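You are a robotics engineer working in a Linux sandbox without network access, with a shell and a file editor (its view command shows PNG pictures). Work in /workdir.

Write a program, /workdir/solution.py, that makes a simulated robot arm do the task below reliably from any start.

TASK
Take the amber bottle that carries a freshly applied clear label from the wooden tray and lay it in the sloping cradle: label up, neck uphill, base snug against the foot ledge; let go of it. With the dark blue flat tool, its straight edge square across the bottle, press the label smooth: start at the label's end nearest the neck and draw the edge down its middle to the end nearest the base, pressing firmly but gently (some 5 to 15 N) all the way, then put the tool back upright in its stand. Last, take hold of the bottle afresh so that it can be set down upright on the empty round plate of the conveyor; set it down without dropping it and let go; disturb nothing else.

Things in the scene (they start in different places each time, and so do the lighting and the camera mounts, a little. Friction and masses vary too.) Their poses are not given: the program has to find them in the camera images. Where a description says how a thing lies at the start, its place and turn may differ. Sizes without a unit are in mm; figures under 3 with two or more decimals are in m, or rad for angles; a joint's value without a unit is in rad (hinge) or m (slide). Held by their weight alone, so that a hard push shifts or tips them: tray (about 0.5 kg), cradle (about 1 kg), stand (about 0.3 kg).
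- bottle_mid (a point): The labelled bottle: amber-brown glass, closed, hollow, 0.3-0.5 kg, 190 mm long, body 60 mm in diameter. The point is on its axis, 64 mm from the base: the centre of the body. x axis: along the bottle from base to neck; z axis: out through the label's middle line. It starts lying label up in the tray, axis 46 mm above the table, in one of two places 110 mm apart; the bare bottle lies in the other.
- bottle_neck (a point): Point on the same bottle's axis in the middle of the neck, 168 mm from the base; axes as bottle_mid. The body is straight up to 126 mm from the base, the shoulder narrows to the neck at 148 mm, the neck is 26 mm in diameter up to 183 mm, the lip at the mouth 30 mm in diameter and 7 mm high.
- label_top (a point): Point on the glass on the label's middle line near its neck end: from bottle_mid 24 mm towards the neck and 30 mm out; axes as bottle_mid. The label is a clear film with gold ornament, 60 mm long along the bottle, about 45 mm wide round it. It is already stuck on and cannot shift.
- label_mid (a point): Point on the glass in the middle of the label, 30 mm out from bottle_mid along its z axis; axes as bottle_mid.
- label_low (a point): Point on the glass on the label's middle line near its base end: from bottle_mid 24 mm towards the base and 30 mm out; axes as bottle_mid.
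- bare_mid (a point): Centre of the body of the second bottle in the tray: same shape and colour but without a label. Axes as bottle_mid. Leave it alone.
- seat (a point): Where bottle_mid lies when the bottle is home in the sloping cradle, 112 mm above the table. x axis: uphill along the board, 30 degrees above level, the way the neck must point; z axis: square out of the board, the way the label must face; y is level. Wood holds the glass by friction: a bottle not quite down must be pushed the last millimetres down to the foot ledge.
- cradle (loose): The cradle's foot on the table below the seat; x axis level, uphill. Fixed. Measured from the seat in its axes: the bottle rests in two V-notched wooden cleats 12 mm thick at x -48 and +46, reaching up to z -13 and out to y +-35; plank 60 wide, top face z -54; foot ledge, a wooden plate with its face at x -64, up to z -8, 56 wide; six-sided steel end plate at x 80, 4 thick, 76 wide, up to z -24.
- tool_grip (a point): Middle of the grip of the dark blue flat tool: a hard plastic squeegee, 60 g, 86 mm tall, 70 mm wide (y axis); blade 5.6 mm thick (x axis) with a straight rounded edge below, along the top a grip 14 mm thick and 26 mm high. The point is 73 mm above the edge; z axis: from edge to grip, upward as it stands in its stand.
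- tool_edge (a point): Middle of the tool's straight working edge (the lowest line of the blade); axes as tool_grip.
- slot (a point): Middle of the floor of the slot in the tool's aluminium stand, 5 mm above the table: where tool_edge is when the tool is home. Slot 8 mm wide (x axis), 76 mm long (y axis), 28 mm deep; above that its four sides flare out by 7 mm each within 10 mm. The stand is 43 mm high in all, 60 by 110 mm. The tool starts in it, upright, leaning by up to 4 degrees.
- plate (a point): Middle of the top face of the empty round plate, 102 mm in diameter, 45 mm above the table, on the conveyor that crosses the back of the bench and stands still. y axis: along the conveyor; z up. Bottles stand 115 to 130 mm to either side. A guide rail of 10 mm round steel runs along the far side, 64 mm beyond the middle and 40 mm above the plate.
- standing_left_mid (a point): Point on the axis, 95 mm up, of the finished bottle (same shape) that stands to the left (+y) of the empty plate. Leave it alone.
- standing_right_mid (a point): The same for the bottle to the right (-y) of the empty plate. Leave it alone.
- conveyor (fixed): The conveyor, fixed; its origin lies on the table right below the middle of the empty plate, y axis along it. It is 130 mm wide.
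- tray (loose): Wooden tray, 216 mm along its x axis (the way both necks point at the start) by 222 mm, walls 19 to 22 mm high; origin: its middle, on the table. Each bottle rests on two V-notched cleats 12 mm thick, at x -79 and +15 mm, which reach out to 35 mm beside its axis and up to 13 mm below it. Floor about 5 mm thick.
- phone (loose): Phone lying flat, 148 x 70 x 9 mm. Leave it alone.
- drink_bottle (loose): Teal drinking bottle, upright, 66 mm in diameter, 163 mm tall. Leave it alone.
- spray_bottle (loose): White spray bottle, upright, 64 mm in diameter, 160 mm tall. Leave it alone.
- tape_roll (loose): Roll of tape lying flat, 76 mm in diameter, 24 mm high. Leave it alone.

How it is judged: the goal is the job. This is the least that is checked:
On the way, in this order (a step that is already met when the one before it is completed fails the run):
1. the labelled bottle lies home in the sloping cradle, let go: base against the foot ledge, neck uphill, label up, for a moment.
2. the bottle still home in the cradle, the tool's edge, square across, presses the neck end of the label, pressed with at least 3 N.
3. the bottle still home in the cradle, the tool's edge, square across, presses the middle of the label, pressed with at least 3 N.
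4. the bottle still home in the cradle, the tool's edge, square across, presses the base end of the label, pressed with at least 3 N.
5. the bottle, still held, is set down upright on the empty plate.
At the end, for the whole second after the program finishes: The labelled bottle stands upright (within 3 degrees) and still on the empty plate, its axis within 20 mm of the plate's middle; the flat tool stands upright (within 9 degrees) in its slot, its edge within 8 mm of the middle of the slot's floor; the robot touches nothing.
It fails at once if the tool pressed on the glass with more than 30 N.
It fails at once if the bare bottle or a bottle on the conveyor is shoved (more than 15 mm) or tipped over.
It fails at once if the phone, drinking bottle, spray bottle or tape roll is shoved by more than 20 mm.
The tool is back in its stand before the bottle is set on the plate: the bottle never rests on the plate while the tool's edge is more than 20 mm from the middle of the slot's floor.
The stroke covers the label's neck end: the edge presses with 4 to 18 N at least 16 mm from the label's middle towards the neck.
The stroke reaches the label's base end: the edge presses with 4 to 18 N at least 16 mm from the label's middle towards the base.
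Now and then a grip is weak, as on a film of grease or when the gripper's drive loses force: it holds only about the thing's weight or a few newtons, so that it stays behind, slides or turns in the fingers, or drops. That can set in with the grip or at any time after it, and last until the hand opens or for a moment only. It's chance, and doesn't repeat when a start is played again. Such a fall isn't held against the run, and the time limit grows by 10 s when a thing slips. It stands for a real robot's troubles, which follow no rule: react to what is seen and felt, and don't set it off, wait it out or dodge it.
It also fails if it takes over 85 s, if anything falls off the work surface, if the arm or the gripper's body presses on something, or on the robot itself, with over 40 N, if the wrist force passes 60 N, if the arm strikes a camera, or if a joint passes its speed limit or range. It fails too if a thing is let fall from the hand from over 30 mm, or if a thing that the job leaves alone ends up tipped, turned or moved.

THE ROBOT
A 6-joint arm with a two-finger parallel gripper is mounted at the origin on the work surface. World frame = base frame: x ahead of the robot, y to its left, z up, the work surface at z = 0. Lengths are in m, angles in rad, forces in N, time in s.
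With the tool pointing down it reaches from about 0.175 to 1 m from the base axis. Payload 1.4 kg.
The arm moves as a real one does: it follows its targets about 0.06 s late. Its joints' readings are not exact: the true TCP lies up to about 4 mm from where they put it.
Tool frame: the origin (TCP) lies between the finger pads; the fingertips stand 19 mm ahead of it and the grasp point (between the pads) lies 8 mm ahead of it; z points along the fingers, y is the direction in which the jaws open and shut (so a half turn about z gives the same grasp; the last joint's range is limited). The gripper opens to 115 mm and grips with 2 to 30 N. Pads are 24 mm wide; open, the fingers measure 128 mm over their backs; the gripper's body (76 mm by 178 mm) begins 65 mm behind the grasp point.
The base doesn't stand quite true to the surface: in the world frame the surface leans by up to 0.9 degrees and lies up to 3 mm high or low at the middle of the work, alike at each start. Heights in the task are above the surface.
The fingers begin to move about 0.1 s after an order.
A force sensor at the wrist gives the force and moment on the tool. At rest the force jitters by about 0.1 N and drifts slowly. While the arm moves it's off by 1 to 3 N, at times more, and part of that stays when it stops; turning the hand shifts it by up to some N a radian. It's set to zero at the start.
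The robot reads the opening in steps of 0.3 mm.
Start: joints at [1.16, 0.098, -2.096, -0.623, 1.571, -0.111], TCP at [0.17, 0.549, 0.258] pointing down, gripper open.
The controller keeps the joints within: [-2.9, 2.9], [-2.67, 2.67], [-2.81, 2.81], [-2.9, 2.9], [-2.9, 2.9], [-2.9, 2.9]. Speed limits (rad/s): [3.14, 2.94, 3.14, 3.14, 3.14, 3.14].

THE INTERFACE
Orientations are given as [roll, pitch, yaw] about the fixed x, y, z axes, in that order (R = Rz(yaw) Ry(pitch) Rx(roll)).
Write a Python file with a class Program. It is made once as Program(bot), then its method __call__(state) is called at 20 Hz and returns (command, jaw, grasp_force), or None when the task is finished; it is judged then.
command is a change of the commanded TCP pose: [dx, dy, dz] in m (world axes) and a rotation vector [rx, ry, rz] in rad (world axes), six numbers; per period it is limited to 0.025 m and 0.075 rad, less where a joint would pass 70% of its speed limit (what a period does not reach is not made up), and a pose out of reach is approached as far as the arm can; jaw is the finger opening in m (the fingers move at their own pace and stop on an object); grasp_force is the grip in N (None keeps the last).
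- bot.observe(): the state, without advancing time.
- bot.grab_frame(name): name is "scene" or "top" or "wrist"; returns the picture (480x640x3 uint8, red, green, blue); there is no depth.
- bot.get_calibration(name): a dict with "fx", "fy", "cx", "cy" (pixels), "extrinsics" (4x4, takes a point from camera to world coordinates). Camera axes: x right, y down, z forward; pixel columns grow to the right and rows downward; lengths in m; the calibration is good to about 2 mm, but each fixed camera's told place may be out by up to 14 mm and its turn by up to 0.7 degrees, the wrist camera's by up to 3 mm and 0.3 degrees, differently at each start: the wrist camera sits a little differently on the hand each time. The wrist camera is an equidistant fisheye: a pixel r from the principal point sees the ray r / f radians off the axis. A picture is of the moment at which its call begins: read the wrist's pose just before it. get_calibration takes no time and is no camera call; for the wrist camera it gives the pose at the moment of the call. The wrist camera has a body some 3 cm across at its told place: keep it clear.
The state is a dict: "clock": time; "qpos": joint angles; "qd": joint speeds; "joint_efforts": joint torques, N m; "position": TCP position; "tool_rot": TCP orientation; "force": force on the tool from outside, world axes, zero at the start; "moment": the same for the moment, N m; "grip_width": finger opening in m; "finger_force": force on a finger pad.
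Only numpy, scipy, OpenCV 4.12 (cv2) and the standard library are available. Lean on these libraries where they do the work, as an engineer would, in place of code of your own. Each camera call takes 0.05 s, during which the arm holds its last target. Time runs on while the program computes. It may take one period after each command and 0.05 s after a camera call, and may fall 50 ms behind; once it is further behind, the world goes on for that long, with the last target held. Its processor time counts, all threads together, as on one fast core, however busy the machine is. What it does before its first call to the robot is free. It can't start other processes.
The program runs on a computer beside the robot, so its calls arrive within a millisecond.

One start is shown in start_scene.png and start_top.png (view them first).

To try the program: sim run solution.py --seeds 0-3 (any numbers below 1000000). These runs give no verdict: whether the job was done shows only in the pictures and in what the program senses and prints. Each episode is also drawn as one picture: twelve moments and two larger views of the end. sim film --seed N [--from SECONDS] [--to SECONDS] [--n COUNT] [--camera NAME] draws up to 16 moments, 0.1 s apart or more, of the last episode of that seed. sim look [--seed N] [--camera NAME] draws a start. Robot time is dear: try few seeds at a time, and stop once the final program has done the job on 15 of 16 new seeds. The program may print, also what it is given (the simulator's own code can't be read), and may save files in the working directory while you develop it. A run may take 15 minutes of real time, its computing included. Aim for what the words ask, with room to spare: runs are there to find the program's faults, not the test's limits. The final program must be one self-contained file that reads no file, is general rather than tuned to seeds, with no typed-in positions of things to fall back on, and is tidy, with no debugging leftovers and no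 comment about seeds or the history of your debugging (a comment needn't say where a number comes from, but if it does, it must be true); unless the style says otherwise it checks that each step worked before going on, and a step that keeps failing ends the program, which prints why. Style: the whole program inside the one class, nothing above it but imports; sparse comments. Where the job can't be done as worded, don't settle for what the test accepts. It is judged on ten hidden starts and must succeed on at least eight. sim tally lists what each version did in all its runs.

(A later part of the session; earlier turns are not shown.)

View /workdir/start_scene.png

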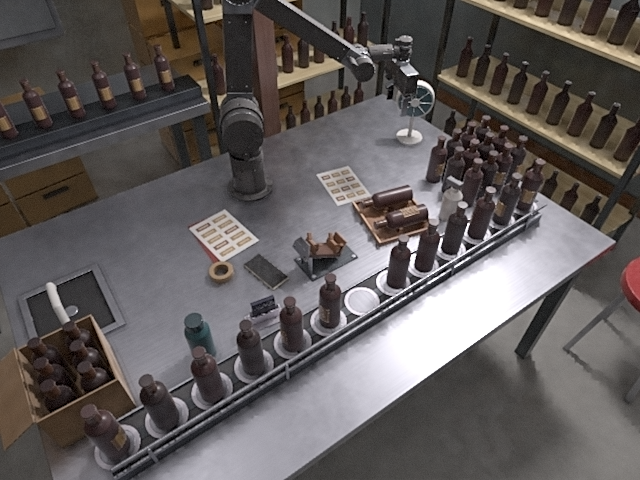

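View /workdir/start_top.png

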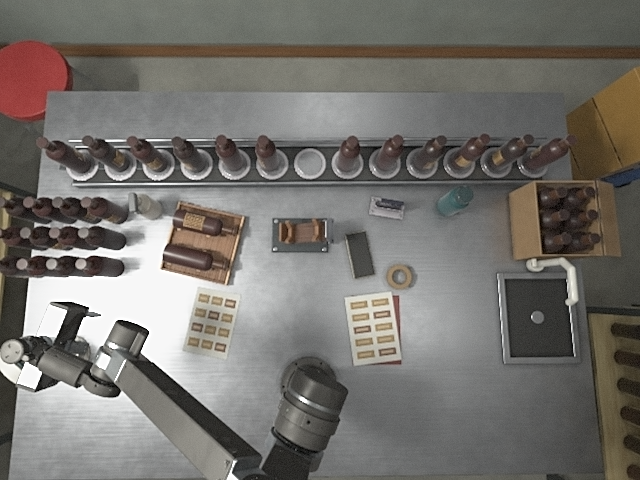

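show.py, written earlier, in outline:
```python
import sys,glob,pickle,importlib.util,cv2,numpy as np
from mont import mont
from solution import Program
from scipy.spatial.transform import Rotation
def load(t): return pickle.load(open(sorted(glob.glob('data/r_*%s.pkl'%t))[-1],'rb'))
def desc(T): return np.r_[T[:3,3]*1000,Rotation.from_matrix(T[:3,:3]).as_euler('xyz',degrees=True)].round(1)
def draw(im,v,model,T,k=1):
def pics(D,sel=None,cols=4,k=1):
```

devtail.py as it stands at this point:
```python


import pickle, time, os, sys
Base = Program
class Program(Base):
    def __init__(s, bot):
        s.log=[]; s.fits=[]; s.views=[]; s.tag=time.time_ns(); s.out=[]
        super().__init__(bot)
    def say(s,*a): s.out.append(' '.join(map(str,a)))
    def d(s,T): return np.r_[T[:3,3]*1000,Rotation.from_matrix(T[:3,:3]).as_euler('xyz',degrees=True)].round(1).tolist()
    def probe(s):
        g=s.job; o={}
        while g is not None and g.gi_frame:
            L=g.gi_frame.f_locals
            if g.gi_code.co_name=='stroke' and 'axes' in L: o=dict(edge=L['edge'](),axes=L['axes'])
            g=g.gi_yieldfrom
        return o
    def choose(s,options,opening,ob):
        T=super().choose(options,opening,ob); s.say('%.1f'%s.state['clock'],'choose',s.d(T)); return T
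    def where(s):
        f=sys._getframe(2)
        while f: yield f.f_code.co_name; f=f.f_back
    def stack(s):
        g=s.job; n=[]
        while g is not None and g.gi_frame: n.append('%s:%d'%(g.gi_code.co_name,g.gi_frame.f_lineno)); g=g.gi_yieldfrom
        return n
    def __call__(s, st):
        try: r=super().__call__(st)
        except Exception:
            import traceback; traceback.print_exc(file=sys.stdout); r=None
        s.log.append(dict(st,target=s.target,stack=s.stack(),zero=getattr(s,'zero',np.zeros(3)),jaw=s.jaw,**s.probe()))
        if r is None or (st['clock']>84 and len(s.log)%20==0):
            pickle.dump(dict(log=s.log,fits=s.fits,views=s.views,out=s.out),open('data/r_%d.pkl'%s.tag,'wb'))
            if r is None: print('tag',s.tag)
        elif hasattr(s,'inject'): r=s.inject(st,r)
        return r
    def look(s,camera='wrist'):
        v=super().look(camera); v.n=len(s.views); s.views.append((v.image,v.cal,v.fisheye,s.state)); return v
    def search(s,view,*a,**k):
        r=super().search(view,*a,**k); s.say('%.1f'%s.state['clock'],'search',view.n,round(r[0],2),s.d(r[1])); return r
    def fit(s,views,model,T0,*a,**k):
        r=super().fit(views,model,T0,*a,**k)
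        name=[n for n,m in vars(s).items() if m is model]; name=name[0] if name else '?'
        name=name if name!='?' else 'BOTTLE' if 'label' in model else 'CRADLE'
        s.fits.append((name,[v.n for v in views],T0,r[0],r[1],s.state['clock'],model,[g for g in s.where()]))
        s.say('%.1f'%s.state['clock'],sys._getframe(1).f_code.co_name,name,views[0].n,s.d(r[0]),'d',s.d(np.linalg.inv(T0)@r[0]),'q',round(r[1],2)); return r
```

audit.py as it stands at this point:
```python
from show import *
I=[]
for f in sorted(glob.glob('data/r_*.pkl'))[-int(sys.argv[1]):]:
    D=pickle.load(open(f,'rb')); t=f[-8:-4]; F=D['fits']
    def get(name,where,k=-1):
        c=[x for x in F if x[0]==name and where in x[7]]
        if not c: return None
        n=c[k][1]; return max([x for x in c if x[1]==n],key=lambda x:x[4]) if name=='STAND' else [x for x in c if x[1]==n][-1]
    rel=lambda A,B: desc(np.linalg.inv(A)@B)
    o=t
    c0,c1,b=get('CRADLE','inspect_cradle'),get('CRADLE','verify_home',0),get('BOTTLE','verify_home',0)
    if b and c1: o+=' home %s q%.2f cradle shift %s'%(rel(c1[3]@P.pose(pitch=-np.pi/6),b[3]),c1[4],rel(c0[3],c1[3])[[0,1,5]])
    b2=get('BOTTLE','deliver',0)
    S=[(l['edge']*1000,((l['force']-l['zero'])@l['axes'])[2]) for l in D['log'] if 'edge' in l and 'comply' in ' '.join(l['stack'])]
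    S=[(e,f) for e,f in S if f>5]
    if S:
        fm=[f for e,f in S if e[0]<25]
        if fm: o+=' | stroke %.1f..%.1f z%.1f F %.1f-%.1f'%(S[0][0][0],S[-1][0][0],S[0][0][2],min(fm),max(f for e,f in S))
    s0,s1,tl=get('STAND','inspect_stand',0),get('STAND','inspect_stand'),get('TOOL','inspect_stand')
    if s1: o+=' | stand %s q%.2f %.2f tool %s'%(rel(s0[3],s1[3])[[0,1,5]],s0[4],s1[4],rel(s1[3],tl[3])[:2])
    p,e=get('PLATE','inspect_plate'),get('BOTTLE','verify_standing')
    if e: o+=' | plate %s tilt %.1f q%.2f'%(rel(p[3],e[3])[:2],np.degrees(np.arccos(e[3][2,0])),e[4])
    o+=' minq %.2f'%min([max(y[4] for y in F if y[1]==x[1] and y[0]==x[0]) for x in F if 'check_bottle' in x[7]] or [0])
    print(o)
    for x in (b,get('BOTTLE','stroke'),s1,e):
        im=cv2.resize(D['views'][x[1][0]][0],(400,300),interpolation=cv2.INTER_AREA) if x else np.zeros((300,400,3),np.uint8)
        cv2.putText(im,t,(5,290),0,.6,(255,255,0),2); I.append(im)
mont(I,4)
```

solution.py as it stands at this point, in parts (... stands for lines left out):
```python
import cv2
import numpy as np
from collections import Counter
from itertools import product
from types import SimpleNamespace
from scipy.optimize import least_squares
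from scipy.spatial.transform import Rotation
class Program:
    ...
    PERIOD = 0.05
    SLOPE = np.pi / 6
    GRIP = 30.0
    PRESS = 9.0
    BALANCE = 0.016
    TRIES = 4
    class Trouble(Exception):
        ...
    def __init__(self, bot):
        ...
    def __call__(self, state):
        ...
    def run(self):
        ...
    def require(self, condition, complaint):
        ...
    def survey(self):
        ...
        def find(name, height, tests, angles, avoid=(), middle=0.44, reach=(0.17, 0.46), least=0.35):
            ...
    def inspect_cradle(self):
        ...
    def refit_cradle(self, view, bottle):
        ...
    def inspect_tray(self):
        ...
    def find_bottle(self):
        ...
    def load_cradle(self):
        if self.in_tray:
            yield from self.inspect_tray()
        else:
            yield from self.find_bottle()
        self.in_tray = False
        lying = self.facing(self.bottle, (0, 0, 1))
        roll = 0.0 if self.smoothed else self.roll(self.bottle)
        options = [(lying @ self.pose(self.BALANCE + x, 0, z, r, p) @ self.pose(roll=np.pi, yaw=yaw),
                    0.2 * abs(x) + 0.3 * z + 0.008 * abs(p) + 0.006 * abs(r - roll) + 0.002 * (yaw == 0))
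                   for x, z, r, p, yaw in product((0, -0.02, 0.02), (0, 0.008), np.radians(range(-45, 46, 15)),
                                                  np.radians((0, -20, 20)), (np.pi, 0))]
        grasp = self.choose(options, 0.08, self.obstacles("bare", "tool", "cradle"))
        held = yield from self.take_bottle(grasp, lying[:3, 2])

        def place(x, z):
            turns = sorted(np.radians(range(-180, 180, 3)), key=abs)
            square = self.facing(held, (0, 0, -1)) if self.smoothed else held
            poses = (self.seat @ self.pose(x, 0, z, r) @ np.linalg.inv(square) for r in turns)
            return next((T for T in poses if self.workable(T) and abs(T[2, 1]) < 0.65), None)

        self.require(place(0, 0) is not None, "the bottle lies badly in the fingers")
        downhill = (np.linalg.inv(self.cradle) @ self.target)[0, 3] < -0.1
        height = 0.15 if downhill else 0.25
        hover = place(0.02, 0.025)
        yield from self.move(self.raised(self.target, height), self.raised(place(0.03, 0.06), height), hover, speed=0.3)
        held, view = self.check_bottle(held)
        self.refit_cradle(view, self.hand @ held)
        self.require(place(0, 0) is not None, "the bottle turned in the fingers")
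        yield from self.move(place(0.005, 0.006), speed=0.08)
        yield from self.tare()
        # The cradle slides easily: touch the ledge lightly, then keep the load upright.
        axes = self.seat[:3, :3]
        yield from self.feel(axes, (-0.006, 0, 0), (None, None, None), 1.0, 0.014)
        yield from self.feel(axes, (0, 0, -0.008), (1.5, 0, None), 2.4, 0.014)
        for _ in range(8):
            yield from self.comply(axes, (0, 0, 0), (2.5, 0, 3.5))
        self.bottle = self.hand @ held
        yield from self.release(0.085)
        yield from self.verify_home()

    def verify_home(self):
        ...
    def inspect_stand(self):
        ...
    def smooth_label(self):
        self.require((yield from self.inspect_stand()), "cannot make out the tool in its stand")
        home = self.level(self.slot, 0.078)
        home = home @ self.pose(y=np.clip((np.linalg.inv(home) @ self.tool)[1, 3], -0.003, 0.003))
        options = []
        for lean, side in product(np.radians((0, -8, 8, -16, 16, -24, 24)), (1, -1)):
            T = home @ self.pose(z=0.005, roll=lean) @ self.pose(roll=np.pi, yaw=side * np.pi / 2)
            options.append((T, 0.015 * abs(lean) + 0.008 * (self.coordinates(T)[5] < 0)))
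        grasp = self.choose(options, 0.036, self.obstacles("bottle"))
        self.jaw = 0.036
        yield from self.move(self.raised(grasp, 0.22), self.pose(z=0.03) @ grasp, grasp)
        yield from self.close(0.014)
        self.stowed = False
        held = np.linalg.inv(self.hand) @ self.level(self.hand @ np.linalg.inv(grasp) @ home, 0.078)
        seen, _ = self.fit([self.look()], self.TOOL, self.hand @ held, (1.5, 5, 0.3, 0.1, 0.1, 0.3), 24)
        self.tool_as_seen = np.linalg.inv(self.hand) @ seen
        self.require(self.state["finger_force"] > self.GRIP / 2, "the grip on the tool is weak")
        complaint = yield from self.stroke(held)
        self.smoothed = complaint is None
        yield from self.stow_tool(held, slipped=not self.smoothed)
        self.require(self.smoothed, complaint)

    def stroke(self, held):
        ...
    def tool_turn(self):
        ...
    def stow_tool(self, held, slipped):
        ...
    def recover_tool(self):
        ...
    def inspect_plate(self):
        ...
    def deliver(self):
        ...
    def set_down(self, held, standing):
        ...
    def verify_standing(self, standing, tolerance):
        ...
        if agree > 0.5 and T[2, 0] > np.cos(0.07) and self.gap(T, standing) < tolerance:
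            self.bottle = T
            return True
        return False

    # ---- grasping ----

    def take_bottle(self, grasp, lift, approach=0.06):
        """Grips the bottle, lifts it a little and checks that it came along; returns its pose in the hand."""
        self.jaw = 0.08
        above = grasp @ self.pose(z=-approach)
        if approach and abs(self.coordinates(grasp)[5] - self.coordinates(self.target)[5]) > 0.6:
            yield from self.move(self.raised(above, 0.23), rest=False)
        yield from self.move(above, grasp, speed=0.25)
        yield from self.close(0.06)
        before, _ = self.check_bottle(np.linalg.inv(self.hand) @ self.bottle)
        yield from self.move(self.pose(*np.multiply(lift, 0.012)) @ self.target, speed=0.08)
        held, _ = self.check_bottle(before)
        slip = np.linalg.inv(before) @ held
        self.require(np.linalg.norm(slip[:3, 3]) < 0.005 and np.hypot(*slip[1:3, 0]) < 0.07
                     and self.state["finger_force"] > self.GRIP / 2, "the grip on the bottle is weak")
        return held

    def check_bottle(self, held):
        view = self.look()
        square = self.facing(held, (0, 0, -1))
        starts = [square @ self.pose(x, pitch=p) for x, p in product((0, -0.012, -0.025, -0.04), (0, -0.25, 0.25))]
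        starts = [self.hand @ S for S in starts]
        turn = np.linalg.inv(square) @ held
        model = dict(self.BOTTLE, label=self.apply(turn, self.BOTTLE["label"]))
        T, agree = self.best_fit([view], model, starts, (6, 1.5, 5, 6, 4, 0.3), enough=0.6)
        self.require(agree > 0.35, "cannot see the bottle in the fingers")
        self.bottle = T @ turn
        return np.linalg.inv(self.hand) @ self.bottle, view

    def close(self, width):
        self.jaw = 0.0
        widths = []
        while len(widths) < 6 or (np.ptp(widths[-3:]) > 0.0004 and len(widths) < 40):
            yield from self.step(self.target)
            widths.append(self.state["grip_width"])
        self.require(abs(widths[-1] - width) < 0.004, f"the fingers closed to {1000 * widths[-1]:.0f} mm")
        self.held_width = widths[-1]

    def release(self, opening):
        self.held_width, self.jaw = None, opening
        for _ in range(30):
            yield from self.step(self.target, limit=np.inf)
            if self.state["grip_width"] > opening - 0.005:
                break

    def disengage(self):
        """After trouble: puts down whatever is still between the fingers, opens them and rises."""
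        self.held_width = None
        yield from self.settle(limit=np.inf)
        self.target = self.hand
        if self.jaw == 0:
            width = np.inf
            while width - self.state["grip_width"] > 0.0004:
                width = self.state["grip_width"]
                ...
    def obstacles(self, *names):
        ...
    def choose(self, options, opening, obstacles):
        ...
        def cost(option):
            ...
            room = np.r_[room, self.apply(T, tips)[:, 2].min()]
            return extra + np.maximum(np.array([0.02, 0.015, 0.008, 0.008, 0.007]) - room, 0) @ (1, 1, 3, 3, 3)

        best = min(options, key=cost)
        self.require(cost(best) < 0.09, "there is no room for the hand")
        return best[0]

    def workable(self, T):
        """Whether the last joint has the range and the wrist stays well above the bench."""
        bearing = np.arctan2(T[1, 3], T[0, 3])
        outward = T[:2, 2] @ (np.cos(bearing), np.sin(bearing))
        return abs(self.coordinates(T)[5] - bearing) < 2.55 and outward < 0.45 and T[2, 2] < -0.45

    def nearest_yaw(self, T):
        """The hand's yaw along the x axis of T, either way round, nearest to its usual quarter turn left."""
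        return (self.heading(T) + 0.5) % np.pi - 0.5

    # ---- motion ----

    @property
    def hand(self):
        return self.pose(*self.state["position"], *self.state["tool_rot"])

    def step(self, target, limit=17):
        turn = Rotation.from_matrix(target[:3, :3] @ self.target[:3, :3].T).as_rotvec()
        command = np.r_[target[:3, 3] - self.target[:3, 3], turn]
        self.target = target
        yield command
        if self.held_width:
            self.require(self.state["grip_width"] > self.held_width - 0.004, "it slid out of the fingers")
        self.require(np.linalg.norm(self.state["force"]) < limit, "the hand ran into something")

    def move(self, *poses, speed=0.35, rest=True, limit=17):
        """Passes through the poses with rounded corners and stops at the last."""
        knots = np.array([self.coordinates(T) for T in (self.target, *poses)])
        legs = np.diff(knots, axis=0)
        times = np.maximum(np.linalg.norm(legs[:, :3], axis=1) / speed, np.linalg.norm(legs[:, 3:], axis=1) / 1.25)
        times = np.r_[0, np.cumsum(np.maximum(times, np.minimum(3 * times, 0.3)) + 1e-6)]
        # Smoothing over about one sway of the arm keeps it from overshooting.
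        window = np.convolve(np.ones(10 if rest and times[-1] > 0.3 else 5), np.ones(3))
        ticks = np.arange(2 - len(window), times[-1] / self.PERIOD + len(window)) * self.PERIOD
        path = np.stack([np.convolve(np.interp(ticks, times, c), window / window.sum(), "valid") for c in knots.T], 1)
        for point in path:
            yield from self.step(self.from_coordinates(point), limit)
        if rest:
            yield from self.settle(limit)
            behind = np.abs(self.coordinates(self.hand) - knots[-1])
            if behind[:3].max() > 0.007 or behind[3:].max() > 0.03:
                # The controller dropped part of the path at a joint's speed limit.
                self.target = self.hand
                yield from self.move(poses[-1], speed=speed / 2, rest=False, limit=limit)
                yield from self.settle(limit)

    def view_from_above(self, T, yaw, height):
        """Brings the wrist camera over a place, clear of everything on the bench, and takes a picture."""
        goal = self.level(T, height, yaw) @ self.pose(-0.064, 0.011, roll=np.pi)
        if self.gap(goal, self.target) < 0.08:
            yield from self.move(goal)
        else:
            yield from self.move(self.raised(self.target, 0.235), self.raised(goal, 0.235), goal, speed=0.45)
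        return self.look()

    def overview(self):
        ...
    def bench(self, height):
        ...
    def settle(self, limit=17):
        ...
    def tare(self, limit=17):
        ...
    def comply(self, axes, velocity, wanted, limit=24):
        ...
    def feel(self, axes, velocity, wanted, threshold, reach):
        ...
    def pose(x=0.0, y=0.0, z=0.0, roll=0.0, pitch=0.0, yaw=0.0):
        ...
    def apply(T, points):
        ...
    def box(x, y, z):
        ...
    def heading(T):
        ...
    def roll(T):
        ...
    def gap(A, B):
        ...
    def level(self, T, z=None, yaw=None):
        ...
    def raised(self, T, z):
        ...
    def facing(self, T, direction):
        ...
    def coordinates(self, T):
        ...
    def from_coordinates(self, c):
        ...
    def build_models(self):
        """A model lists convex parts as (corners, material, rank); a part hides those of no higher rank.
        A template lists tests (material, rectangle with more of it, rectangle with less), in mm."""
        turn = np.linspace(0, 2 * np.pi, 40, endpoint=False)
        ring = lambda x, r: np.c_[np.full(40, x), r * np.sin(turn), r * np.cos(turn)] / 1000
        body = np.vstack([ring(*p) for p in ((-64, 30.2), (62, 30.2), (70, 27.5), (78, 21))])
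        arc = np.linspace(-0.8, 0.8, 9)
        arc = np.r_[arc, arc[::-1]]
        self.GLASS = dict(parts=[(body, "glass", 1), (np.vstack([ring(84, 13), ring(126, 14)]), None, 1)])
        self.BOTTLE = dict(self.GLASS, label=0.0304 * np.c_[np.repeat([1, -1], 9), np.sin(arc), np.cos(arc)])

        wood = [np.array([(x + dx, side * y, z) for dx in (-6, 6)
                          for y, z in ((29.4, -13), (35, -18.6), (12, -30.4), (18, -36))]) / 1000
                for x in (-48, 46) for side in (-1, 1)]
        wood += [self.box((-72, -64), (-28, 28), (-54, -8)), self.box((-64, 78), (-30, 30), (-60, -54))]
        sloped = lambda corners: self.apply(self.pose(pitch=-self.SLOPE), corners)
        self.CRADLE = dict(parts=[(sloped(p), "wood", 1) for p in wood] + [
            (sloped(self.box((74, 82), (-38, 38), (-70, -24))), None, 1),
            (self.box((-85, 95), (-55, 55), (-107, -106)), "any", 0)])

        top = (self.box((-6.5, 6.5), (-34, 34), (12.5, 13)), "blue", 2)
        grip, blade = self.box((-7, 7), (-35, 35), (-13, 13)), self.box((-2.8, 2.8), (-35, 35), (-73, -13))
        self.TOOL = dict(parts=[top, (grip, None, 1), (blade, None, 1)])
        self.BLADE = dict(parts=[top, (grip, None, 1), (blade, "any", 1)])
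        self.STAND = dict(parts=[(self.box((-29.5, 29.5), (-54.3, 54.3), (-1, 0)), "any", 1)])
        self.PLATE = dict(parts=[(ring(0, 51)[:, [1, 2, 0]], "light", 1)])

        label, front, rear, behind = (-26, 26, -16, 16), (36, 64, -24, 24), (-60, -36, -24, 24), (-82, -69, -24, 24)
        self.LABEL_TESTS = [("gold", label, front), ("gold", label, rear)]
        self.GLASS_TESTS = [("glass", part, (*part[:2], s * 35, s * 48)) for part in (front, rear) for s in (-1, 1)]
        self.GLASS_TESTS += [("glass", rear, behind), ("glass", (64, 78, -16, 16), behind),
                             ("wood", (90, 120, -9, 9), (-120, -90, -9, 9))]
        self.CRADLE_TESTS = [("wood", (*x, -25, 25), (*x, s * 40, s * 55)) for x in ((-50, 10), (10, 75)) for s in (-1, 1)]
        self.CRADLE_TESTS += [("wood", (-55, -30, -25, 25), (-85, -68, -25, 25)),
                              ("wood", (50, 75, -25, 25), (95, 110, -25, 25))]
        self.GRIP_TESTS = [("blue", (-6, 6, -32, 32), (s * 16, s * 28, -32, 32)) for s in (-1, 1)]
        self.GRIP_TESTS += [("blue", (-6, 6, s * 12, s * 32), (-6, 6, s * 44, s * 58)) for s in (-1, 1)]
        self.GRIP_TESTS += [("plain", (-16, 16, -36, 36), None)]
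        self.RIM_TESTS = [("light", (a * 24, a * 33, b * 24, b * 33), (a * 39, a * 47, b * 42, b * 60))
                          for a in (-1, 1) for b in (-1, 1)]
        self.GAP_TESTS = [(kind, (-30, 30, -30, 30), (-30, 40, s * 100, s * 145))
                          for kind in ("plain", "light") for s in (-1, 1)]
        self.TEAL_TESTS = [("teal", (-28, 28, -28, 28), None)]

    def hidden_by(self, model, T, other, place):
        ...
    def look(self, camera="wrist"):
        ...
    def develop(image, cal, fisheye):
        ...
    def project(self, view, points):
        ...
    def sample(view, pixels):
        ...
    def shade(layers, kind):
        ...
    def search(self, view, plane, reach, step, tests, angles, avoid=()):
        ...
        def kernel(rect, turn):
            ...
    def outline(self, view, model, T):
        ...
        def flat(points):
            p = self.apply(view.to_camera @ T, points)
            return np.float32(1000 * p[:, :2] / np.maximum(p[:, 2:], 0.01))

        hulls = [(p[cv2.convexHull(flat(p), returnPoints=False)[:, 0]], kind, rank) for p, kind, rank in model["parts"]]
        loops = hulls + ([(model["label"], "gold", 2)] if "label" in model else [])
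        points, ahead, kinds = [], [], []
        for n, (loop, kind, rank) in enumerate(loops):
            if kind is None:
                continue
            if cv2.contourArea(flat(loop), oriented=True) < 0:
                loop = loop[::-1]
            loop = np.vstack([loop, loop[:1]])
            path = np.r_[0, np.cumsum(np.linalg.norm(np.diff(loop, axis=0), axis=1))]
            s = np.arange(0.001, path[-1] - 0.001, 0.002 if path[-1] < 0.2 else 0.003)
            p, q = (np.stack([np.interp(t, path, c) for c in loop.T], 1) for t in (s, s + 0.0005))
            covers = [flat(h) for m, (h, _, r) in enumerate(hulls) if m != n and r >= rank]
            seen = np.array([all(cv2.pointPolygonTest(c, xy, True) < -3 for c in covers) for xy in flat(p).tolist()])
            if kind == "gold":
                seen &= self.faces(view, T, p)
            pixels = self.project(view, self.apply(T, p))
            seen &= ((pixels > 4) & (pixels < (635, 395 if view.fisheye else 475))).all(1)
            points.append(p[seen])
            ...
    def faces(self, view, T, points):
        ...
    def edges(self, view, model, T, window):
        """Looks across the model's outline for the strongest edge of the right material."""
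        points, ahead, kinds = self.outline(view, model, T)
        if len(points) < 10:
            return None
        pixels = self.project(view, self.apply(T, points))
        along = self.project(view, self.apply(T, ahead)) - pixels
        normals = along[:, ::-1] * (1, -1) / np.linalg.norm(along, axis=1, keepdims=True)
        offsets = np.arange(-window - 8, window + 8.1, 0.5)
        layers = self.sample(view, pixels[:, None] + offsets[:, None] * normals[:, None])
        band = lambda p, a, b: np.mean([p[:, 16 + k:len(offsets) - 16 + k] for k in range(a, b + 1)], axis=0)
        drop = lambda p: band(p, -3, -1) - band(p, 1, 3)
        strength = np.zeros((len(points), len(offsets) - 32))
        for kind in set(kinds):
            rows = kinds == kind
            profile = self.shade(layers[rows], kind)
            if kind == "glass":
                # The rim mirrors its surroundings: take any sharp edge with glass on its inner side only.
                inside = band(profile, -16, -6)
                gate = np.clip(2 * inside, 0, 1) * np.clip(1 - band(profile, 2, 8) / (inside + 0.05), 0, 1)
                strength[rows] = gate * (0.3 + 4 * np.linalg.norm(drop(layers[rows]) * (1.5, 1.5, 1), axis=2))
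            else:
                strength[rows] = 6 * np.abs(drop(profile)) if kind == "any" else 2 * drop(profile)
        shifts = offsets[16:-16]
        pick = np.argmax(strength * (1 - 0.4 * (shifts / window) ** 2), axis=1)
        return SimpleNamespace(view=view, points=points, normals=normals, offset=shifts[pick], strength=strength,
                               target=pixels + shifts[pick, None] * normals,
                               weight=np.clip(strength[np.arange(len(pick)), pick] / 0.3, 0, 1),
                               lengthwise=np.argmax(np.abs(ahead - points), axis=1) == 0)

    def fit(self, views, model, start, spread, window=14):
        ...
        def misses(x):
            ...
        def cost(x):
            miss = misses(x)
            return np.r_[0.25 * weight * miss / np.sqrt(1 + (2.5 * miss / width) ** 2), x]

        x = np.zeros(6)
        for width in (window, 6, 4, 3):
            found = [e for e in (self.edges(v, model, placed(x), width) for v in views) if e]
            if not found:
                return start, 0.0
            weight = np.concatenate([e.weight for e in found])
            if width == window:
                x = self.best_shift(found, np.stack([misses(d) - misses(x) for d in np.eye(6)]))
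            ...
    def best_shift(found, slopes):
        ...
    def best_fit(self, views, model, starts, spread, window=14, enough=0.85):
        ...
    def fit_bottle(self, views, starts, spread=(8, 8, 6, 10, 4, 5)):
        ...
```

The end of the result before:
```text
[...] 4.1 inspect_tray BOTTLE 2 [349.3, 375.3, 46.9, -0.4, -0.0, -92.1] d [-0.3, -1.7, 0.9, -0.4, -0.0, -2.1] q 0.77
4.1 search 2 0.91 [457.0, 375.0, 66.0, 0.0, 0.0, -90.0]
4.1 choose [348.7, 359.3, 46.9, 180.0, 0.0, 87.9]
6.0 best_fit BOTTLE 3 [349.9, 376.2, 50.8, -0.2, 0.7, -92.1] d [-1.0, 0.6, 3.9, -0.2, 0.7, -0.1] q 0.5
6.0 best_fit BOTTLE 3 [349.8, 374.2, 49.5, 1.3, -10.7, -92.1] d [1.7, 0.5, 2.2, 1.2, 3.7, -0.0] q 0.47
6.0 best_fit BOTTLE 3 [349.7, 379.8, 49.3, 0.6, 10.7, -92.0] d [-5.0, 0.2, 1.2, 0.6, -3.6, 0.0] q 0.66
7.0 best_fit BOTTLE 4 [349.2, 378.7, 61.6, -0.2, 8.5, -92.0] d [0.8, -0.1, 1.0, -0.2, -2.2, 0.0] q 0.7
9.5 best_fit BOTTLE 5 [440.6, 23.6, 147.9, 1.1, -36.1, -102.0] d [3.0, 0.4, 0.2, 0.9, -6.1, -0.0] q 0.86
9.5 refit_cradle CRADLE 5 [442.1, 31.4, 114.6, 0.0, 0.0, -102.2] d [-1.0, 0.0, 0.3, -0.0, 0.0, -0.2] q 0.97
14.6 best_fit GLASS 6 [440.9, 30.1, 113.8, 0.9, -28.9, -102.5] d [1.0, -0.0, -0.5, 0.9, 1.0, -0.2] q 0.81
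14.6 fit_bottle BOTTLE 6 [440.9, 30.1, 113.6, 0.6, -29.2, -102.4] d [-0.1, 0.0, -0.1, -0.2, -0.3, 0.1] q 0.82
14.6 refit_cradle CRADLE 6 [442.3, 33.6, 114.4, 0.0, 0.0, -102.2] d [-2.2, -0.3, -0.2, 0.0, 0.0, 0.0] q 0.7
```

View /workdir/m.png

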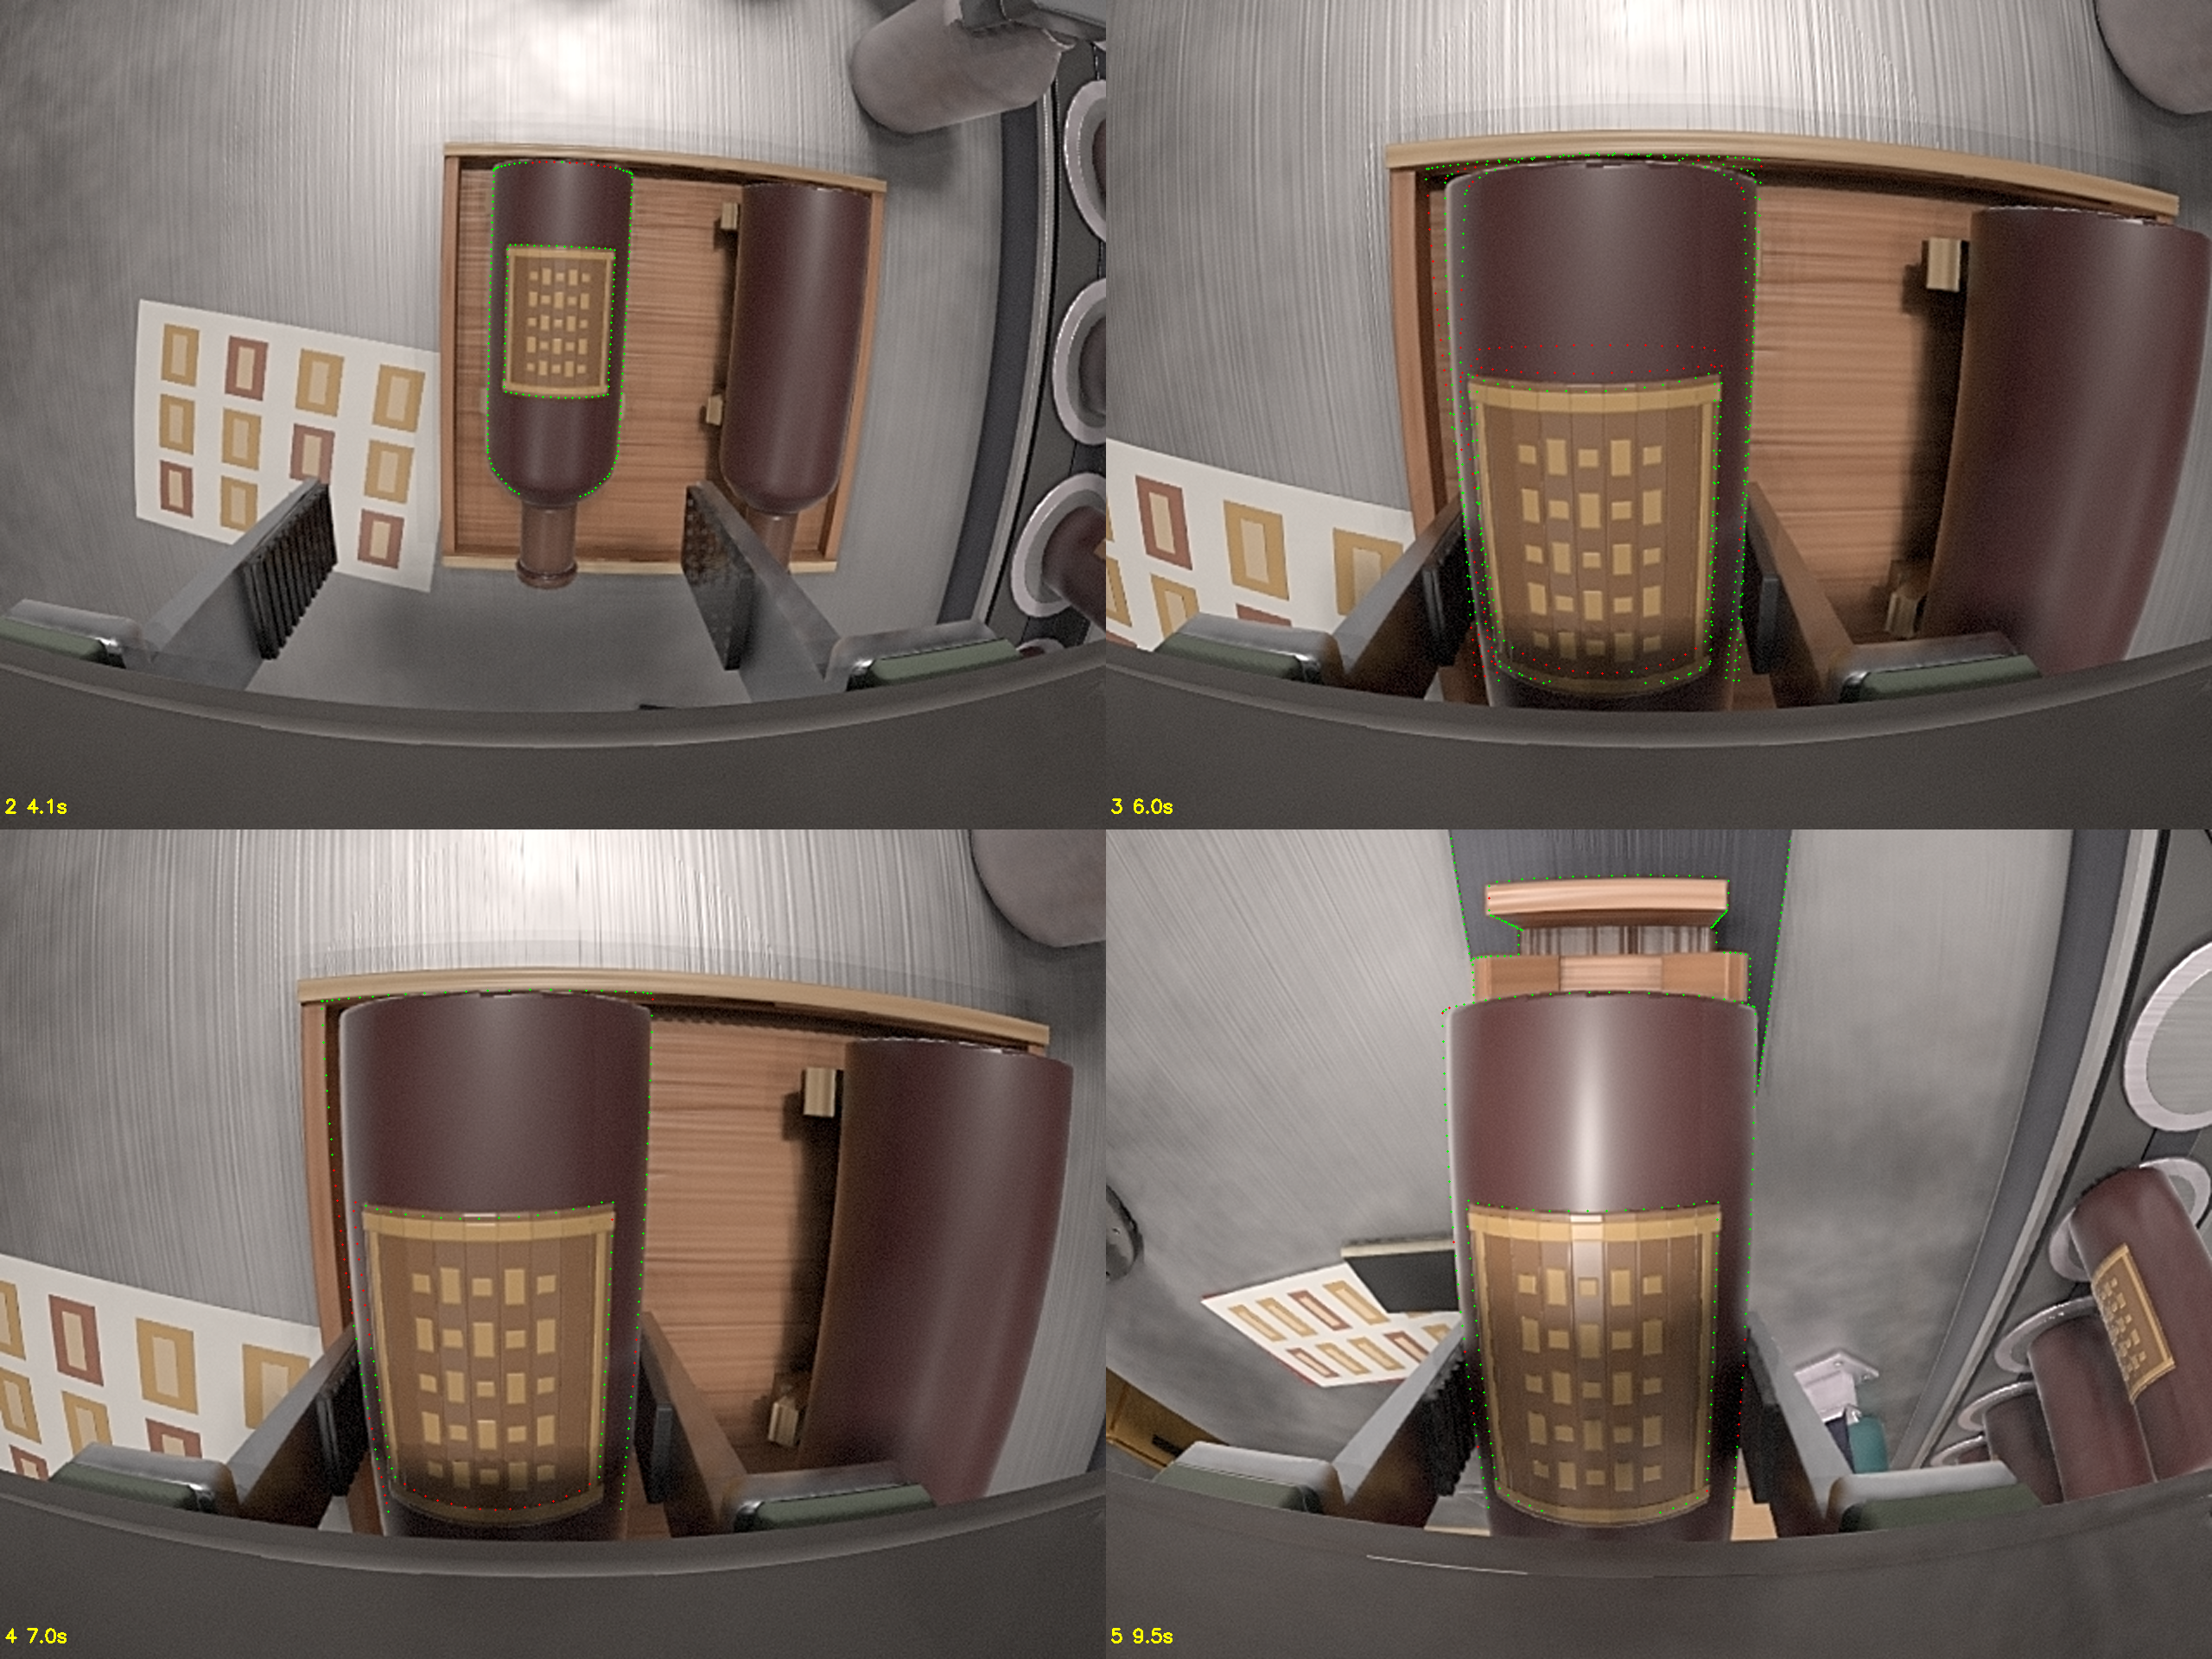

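```bash
cd /workdir; python3 - <<'E'
s=open('solution.py').read()
def rep(a,b,n=1):
    global s
    assert s.count(a)>=1,a
    s=s.replace(a,b)
rep("(-107, -106)","(-112, -106)")
rep('''            seen &= ((pixels > 4) & (pixels < (635, 395 if view.fisheye else 475))).all(1)
''','''            above_hand = pixels[:, 1] < 405 - 3.5e-4 * (pixels[:, 0] - 320) ** 2
            seen &= above_hand & (pixels > 4).all(1) & (pixels[:, 0] < 635)
''')
a=s.index("    def take_bottle");b=s.index("    def close(")
s=s[:a]+'''    def take_bottle(self, grasp, lift, approach=0.06):
        """Grips the bottle, lifts it a little and checks that it came along; returns its pose in the hand."""
        self.jaw = 0.08
        if approach:
            yield from self.descend(grasp, grasp @ self.pose(z=-approach))
        else:
            yield from self.move(grasp, speed=0.1)
        yield from self.close(0.06)
        before = self.fit_held(self.look(), np.linalg.inv(self.hand) @ self.bottle, [np.eye(4)], (3, 2, 3, 6, 0.5, 0.3))
        yield from self.move(self.pose(*np.multiply(lift, 0.012)) @ self.target, speed=0.08)
        held, _ = self.check_bottle(before)
        slip = np.linalg.inv(before) @ held
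        self.require(np.linalg.norm(slip[:3, 3]) < 0.005 and np.hypot(*slip[1:3, 0]) < 0.07
                     and self.state["finger_force"] > self.GRIP / 2, "the grip on the bottle is weak")
        return held

    def check_bottle(self, held):
        """The bottle's pose in the hand, measured afresh if its label has moved in the picture."""
        view = self.look()
        square = self.hand @ self.facing(held, (0, 0, -1))
        corners = self.project(view, self.apply(square, self.box((-32, 26), (-17, 17), (25,))))
        (left, top), (right, bottom) = np.int32(np.clip([corners.min(0), corners.max(0)], 6, (630, 390)))
        detail = lambda v: v.layers[..., 2] - cv2.GaussianBlur(v.layers[..., 2], (0, 0), 4)
        if bottom - top > 30:
            match = cv2.matchTemplate(detail(view)[top - 4:bottom + 4, left - 4:right + 4],
                                      detail(self.held_view)[top:bottom, left:right], cv2.TM_CCOEFF_NORMED)
            if match[3:6, 3:6].max() >= max(match.max(), 0.55):
                self.bottle = self.hand @ held
                return held, view
        slips = [self.pose(x, pitch=p) for p, x in product((0, -0.22, 0.22), (0, -0.012, -0.025, -0.04))]
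        return self.fit_held(view, held, slips, (5, 1, 5, 6, 3, 0.3)), view

    def fit_held(self, view, held, slips, spread):
        square = self.facing(held, (0, 0, -1))
        turn = np.linalg.inv(square) @ held
        model = dict(self.BOTTLE, label=self.apply(turn, self.BOTTLE["label"]))
        T, agree = self.best_fit([view], model, [self.hand @ square @ S for S in slips], spread, 20, enough=0.6)
        self.require(agree > 0.3, "cannot see the bottle in the fingers")
        self.bottle, self.held_view = T @ turn, view
        return np.linalg.inv(self.hand) @ self.bottle

    def descend(self, grasp, above):
        """Turns the hand while it is still high, then comes down, the last part slowly."""
        turn = np.abs(self.coordinates(grasp) - self.coordinates(self.target))[3:].max()
        high = [self.raised(above, self.target[2, 3])] if turn > 0.15 else []
        yield from self.move(*high, above, grasp, speed=0.3, last=0.12)

'''+s[b:]
rep('''        yield from self.move(self.raised(grasp, 0.22), self.pose(z=0.03) @ grasp, grasp)
''','''        yield from self.descend(grasp, self.pose(z=0.045) @ grasp)
''')
rep("0.008 * (self.coordinates(T)[5] < 0)","0.0025 * abs(self.coordinates(T)[5] - self.coordinates(self.target)[5])")
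a=s.index("    def workable");b=s.index("    # ---- motion")
s=s[:a]+'''    def workable(self, T):
        """Whether the arm has the reach and the last joint the range, with the wrist well above the bench."""
        centre = T[:3, 3] - 0.193 * T[:3, 2]
        swing = np.arctan2(centre[1], centre[0]) - np.arcsin(0.064 / max(np.hypot(*centre[:2]), 0.1))
        link = np.cross(T[:3, 2], (-np.sin(swing), np.cos(swing), 0))
        link /= np.linalg.norm(link)
        last_joint = np.arctan2(np.cross(link, T[:3, 0]) @ T[:3, 2], link @ T[:3, 0])
        wrist = centre - 0.168 * link
        return (max(abs(last_joint), abs(swing - self.coordinates(T)[5])) < 2.75 and T[2, 2] < -0.45
                and wrist[2] > 0.14 and link[2] < 0.45 and 0.1 < np.linalg.norm(wrist - (0, 0, 0.277)) < 0.86)

    def nearest_yaw(self, T):
        """A yaw of the hand along the x axis of T, either way round, that the last joint reaches."""
        least = np.arctan2(T[1, 3], T[0, 3]) + 2.35 - np.pi
        return (self.heading(T) - least) % np.pi + least

'''+s[b:]
rep("speed=0.35, rest=True, limit=17):","speed=0.35, last=None, rest=True, limit=17):")
rep('''        times = np.maximum(np.linalg.norm(legs[:, :3], axis=1) / speed,''','''        speeds = [speed] * (len(poses) - 1) + [last or speed]
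        times = np.maximum(np.linalg.norm(legs[:, :3], axis=1) / speeds,''')
a=s.index("            behind = np.abs");b=s.index("    def view_from_above")
s=s[:a]+'''            behind = np.abs(self.coordinates(self.hand) - self.coordinates(self.target))
            if behind[:3].max() > 0.008 or behind[3:].max() > 0.03:
                self.target = self.hand
                self.require(limit == np.inf, "the arm did not follow its path")

'''+s[b:]
rep('''            weight = np.concatenate([e.weight for e in found])
''','''            weight = np.concatenate([e.weight for e in found])
            trust = np.concatenate([e.trust for e in found])
''')
rep("0.25 * weight * miss","0.25 * trust * weight * miss")
rep('''                               lengthwise=''','''                               trust=np.where(kinds == "gold", 1.5, np.where(kinds == "glass", 0.7, 1)),
                               lengthwise=''')
rep("self.raised(place(0.03, 0.06), height), hover, speed=0.3)","self.raised(place(0.03, 0.06), height), hover,\n                             speed=0.3, last=0.15)")
open('solution.py','w').write(s)
s=open('devtail.py').read()
s=s.replace("if r is None or (st['clock']>84 and len(s.log)%20==0):","if r is None or np.linalg.norm(st['force'])>16 or (st['clock']>84 and len(s.log)%20==0):")
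open('devtail.py','w').write(s)
E
cat > t6.py <<'E'
from show import *
import collections
for f in sorted(glob.glob('data/r_*.pkl'))[1:]:
    D=pickle.load(open(f,'rb')); t=f[-8:-4]; done=set(); held=None; last=-9; o=[]
    for x in D['fits']:
        n=x[1][0]; im,cal,fe,st=D['views'][n]
        if not(.05<st['grip_width']<.062) or n in done or 'label' not in x[6]: continue
        done.add(n); v=P.develop(im,cal,fe); P.state=st; P.look=lambda:v; Z=P.pose(roll=np.pi,yaw=np.pi)
        if n!=last+1:
            held=P.fit_held(v,np.linalg.inv(P.hand)@x[2]@np.linalg.inv(np.eye(4)),[np.eye(4)],(3,2,3,6,.5,.3)); o.append('\n  ref %s'%desc(Z@held))
        else:
            h,_=P.check_bottle(held); o.append('same' if h is held else str(desc(Z@h))); 
            ref=P.held_view
            # forced refit from a wrong start
            e=P.pose(.012,0,.004,pitch=.2)
            slips=[P.pose(x_,pitch=p) for p in (0,-.22,.22) for x_ in (0,-.012,-.025,-.04)]
            try: g=P.fit_held(v,h@e,slips,(5,1,5,6,3,.3)); o.append('(%s)'%desc(np.linalg.inv(h)@g)[[0,2,4]])
            except P.Trouble: o.append('(X)')
            P.held_view=ref; held=h
        last=n
    print(t,*o)
E
python3 t6.py
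```

```text
9093 
  ref [-14.8   0.5  -1.8   1.6  -0.1  -0. ] same ([-0.8  1.4  0.8]) same ([ 1.5 -0.6 -0.3])
2663 
  ref [-14.2   0.9   0.    1.4  -0.2  -0.1] same ([-2.8  4.4 11.2]) same ([-3.5  4.8  7.6]) 
  ref [-12.6   1.2 -10.    2.6 -30.1   0. ] same ([ 0.3  0.4 -0.3]) same ([-0.7 -1.2  0. ]) same ([-0.7 -1.2 -0.1])
2555 
  ref [-15.    1.5  -1.4   3.2  -0.2  -0. ] same ([-3.6  4.8  8.3]) 
  ref [-14.1   1.5  -4.2   3.6  -0.1  -0.1] same ([-2.4  3.6 10.8]) same ([ 0.1 -0.1 -1.1])
9169 
  ref [-15.2  -1.3  -0.7   0.9  -0.1  -0. ] [-15.6  -2.   -3.3   4.3   0.2   0. ] ([-4.9  5.9  9.3]) same ([ 0.2  0.3 -0.2])
3089 
  ref [-14.9   0.6  -1.4   2.   -0.1   0. ] same ([-0.7  1.2  0.7]) same ([ 1.4 -0.7 -0.3]) 
  ref [-13.    1.  -11.4   0.3 -30.   -0. ] [-13.1   1.1 -13.5  -2.2 -28.8  -0. ] ([0.2 0.3 0.2]) same ([-2.2 -0.5  8.7]) same ([ 0.  -0.1  0.3])
5737 
  ref [-15.1   1.5  -0.5   3.2  -0.2  -0. ] same ([-3.1  4.1  7.7]) same ([-0.2  0.6  0.2]) 
  ref [-12.9   1.4 -11.4  -0.8 -30.1  -0. ] same ([ 0. -0. -0.]) same ([-0.8 -1.7 -0.2]) same ([-0.5 -1.1 -0.1])
4336 
  ref [-14.2  -0.2  -1.3   2.2  -0.1   0. ] same ([-0.2  0.4 -0. ]) same ([ 0.9 -0.5  0.9]) 
  ref [-12.6   0.1 -13.3   1.1 -30.1  -0. ] same ([ 0.8  1.2 -0.4]) same ([ 1.   0.6 -0.7]) same ([ 1.   1.6 -0.8])
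8422 
  ref [-15.1  -1.6  -1.1   0.1  -0.2   0. ] same ([-0.1  0.2 -0.1]) same ([ 0.8 -0.7  0.8]) 
  ref [-12.8  -0.9 -11.8   0.7 -30.    0. ] same ([-0.3 -0.4  0.4]) same ([-0.3 -0.7 -1.1]) same ([-0.3 -0.9 -1. ])
8613 
  ref [-13.    2.1  -2.9   1.4  -0.1  -0. ] same ([ 0.1 -0.1 -0.2]) same ([-2.9  3.1  5.9]) 
  ref [-12.6   2.3 -11.2   0.2 -30.    0.1] [-11.2   2.7 -14.5  -9.2 -29.9   0. ] ([ 0.1  0.2 -0.4]) same ([-0.  -0.4 -1.4]) same ([-0.1 -0.5 -1.3])
5629 
  ref [-13.5   0.1  -1.2   3.2  -0.1  -0.2] same ([-2.   2.3  0.6]) same ([-0.8  1.   0.6]) 
  ref [-12.5  -0.  -10.5   2.5 -30.   -0.1] same ([-0.2 -0.1  0.7]) same ([-0.4 -0.1  0.7]) same ([0.8 2.2 0. ])
5506 
  ref [-14.5   0.7   0.5   2.   -0.1  -0.1] same ([-4.2  6.1  8.6]) same ([ 0.5  0.7 -0.9]) 
  ref [-12.8   0.7 -10.3   1.6 -30.1   0. ] same ([ 0.2  0.4 -0.4]) same ([-0.8 -1.5 -0.2]) same ([-0.7 -1.3 -0.3])
```

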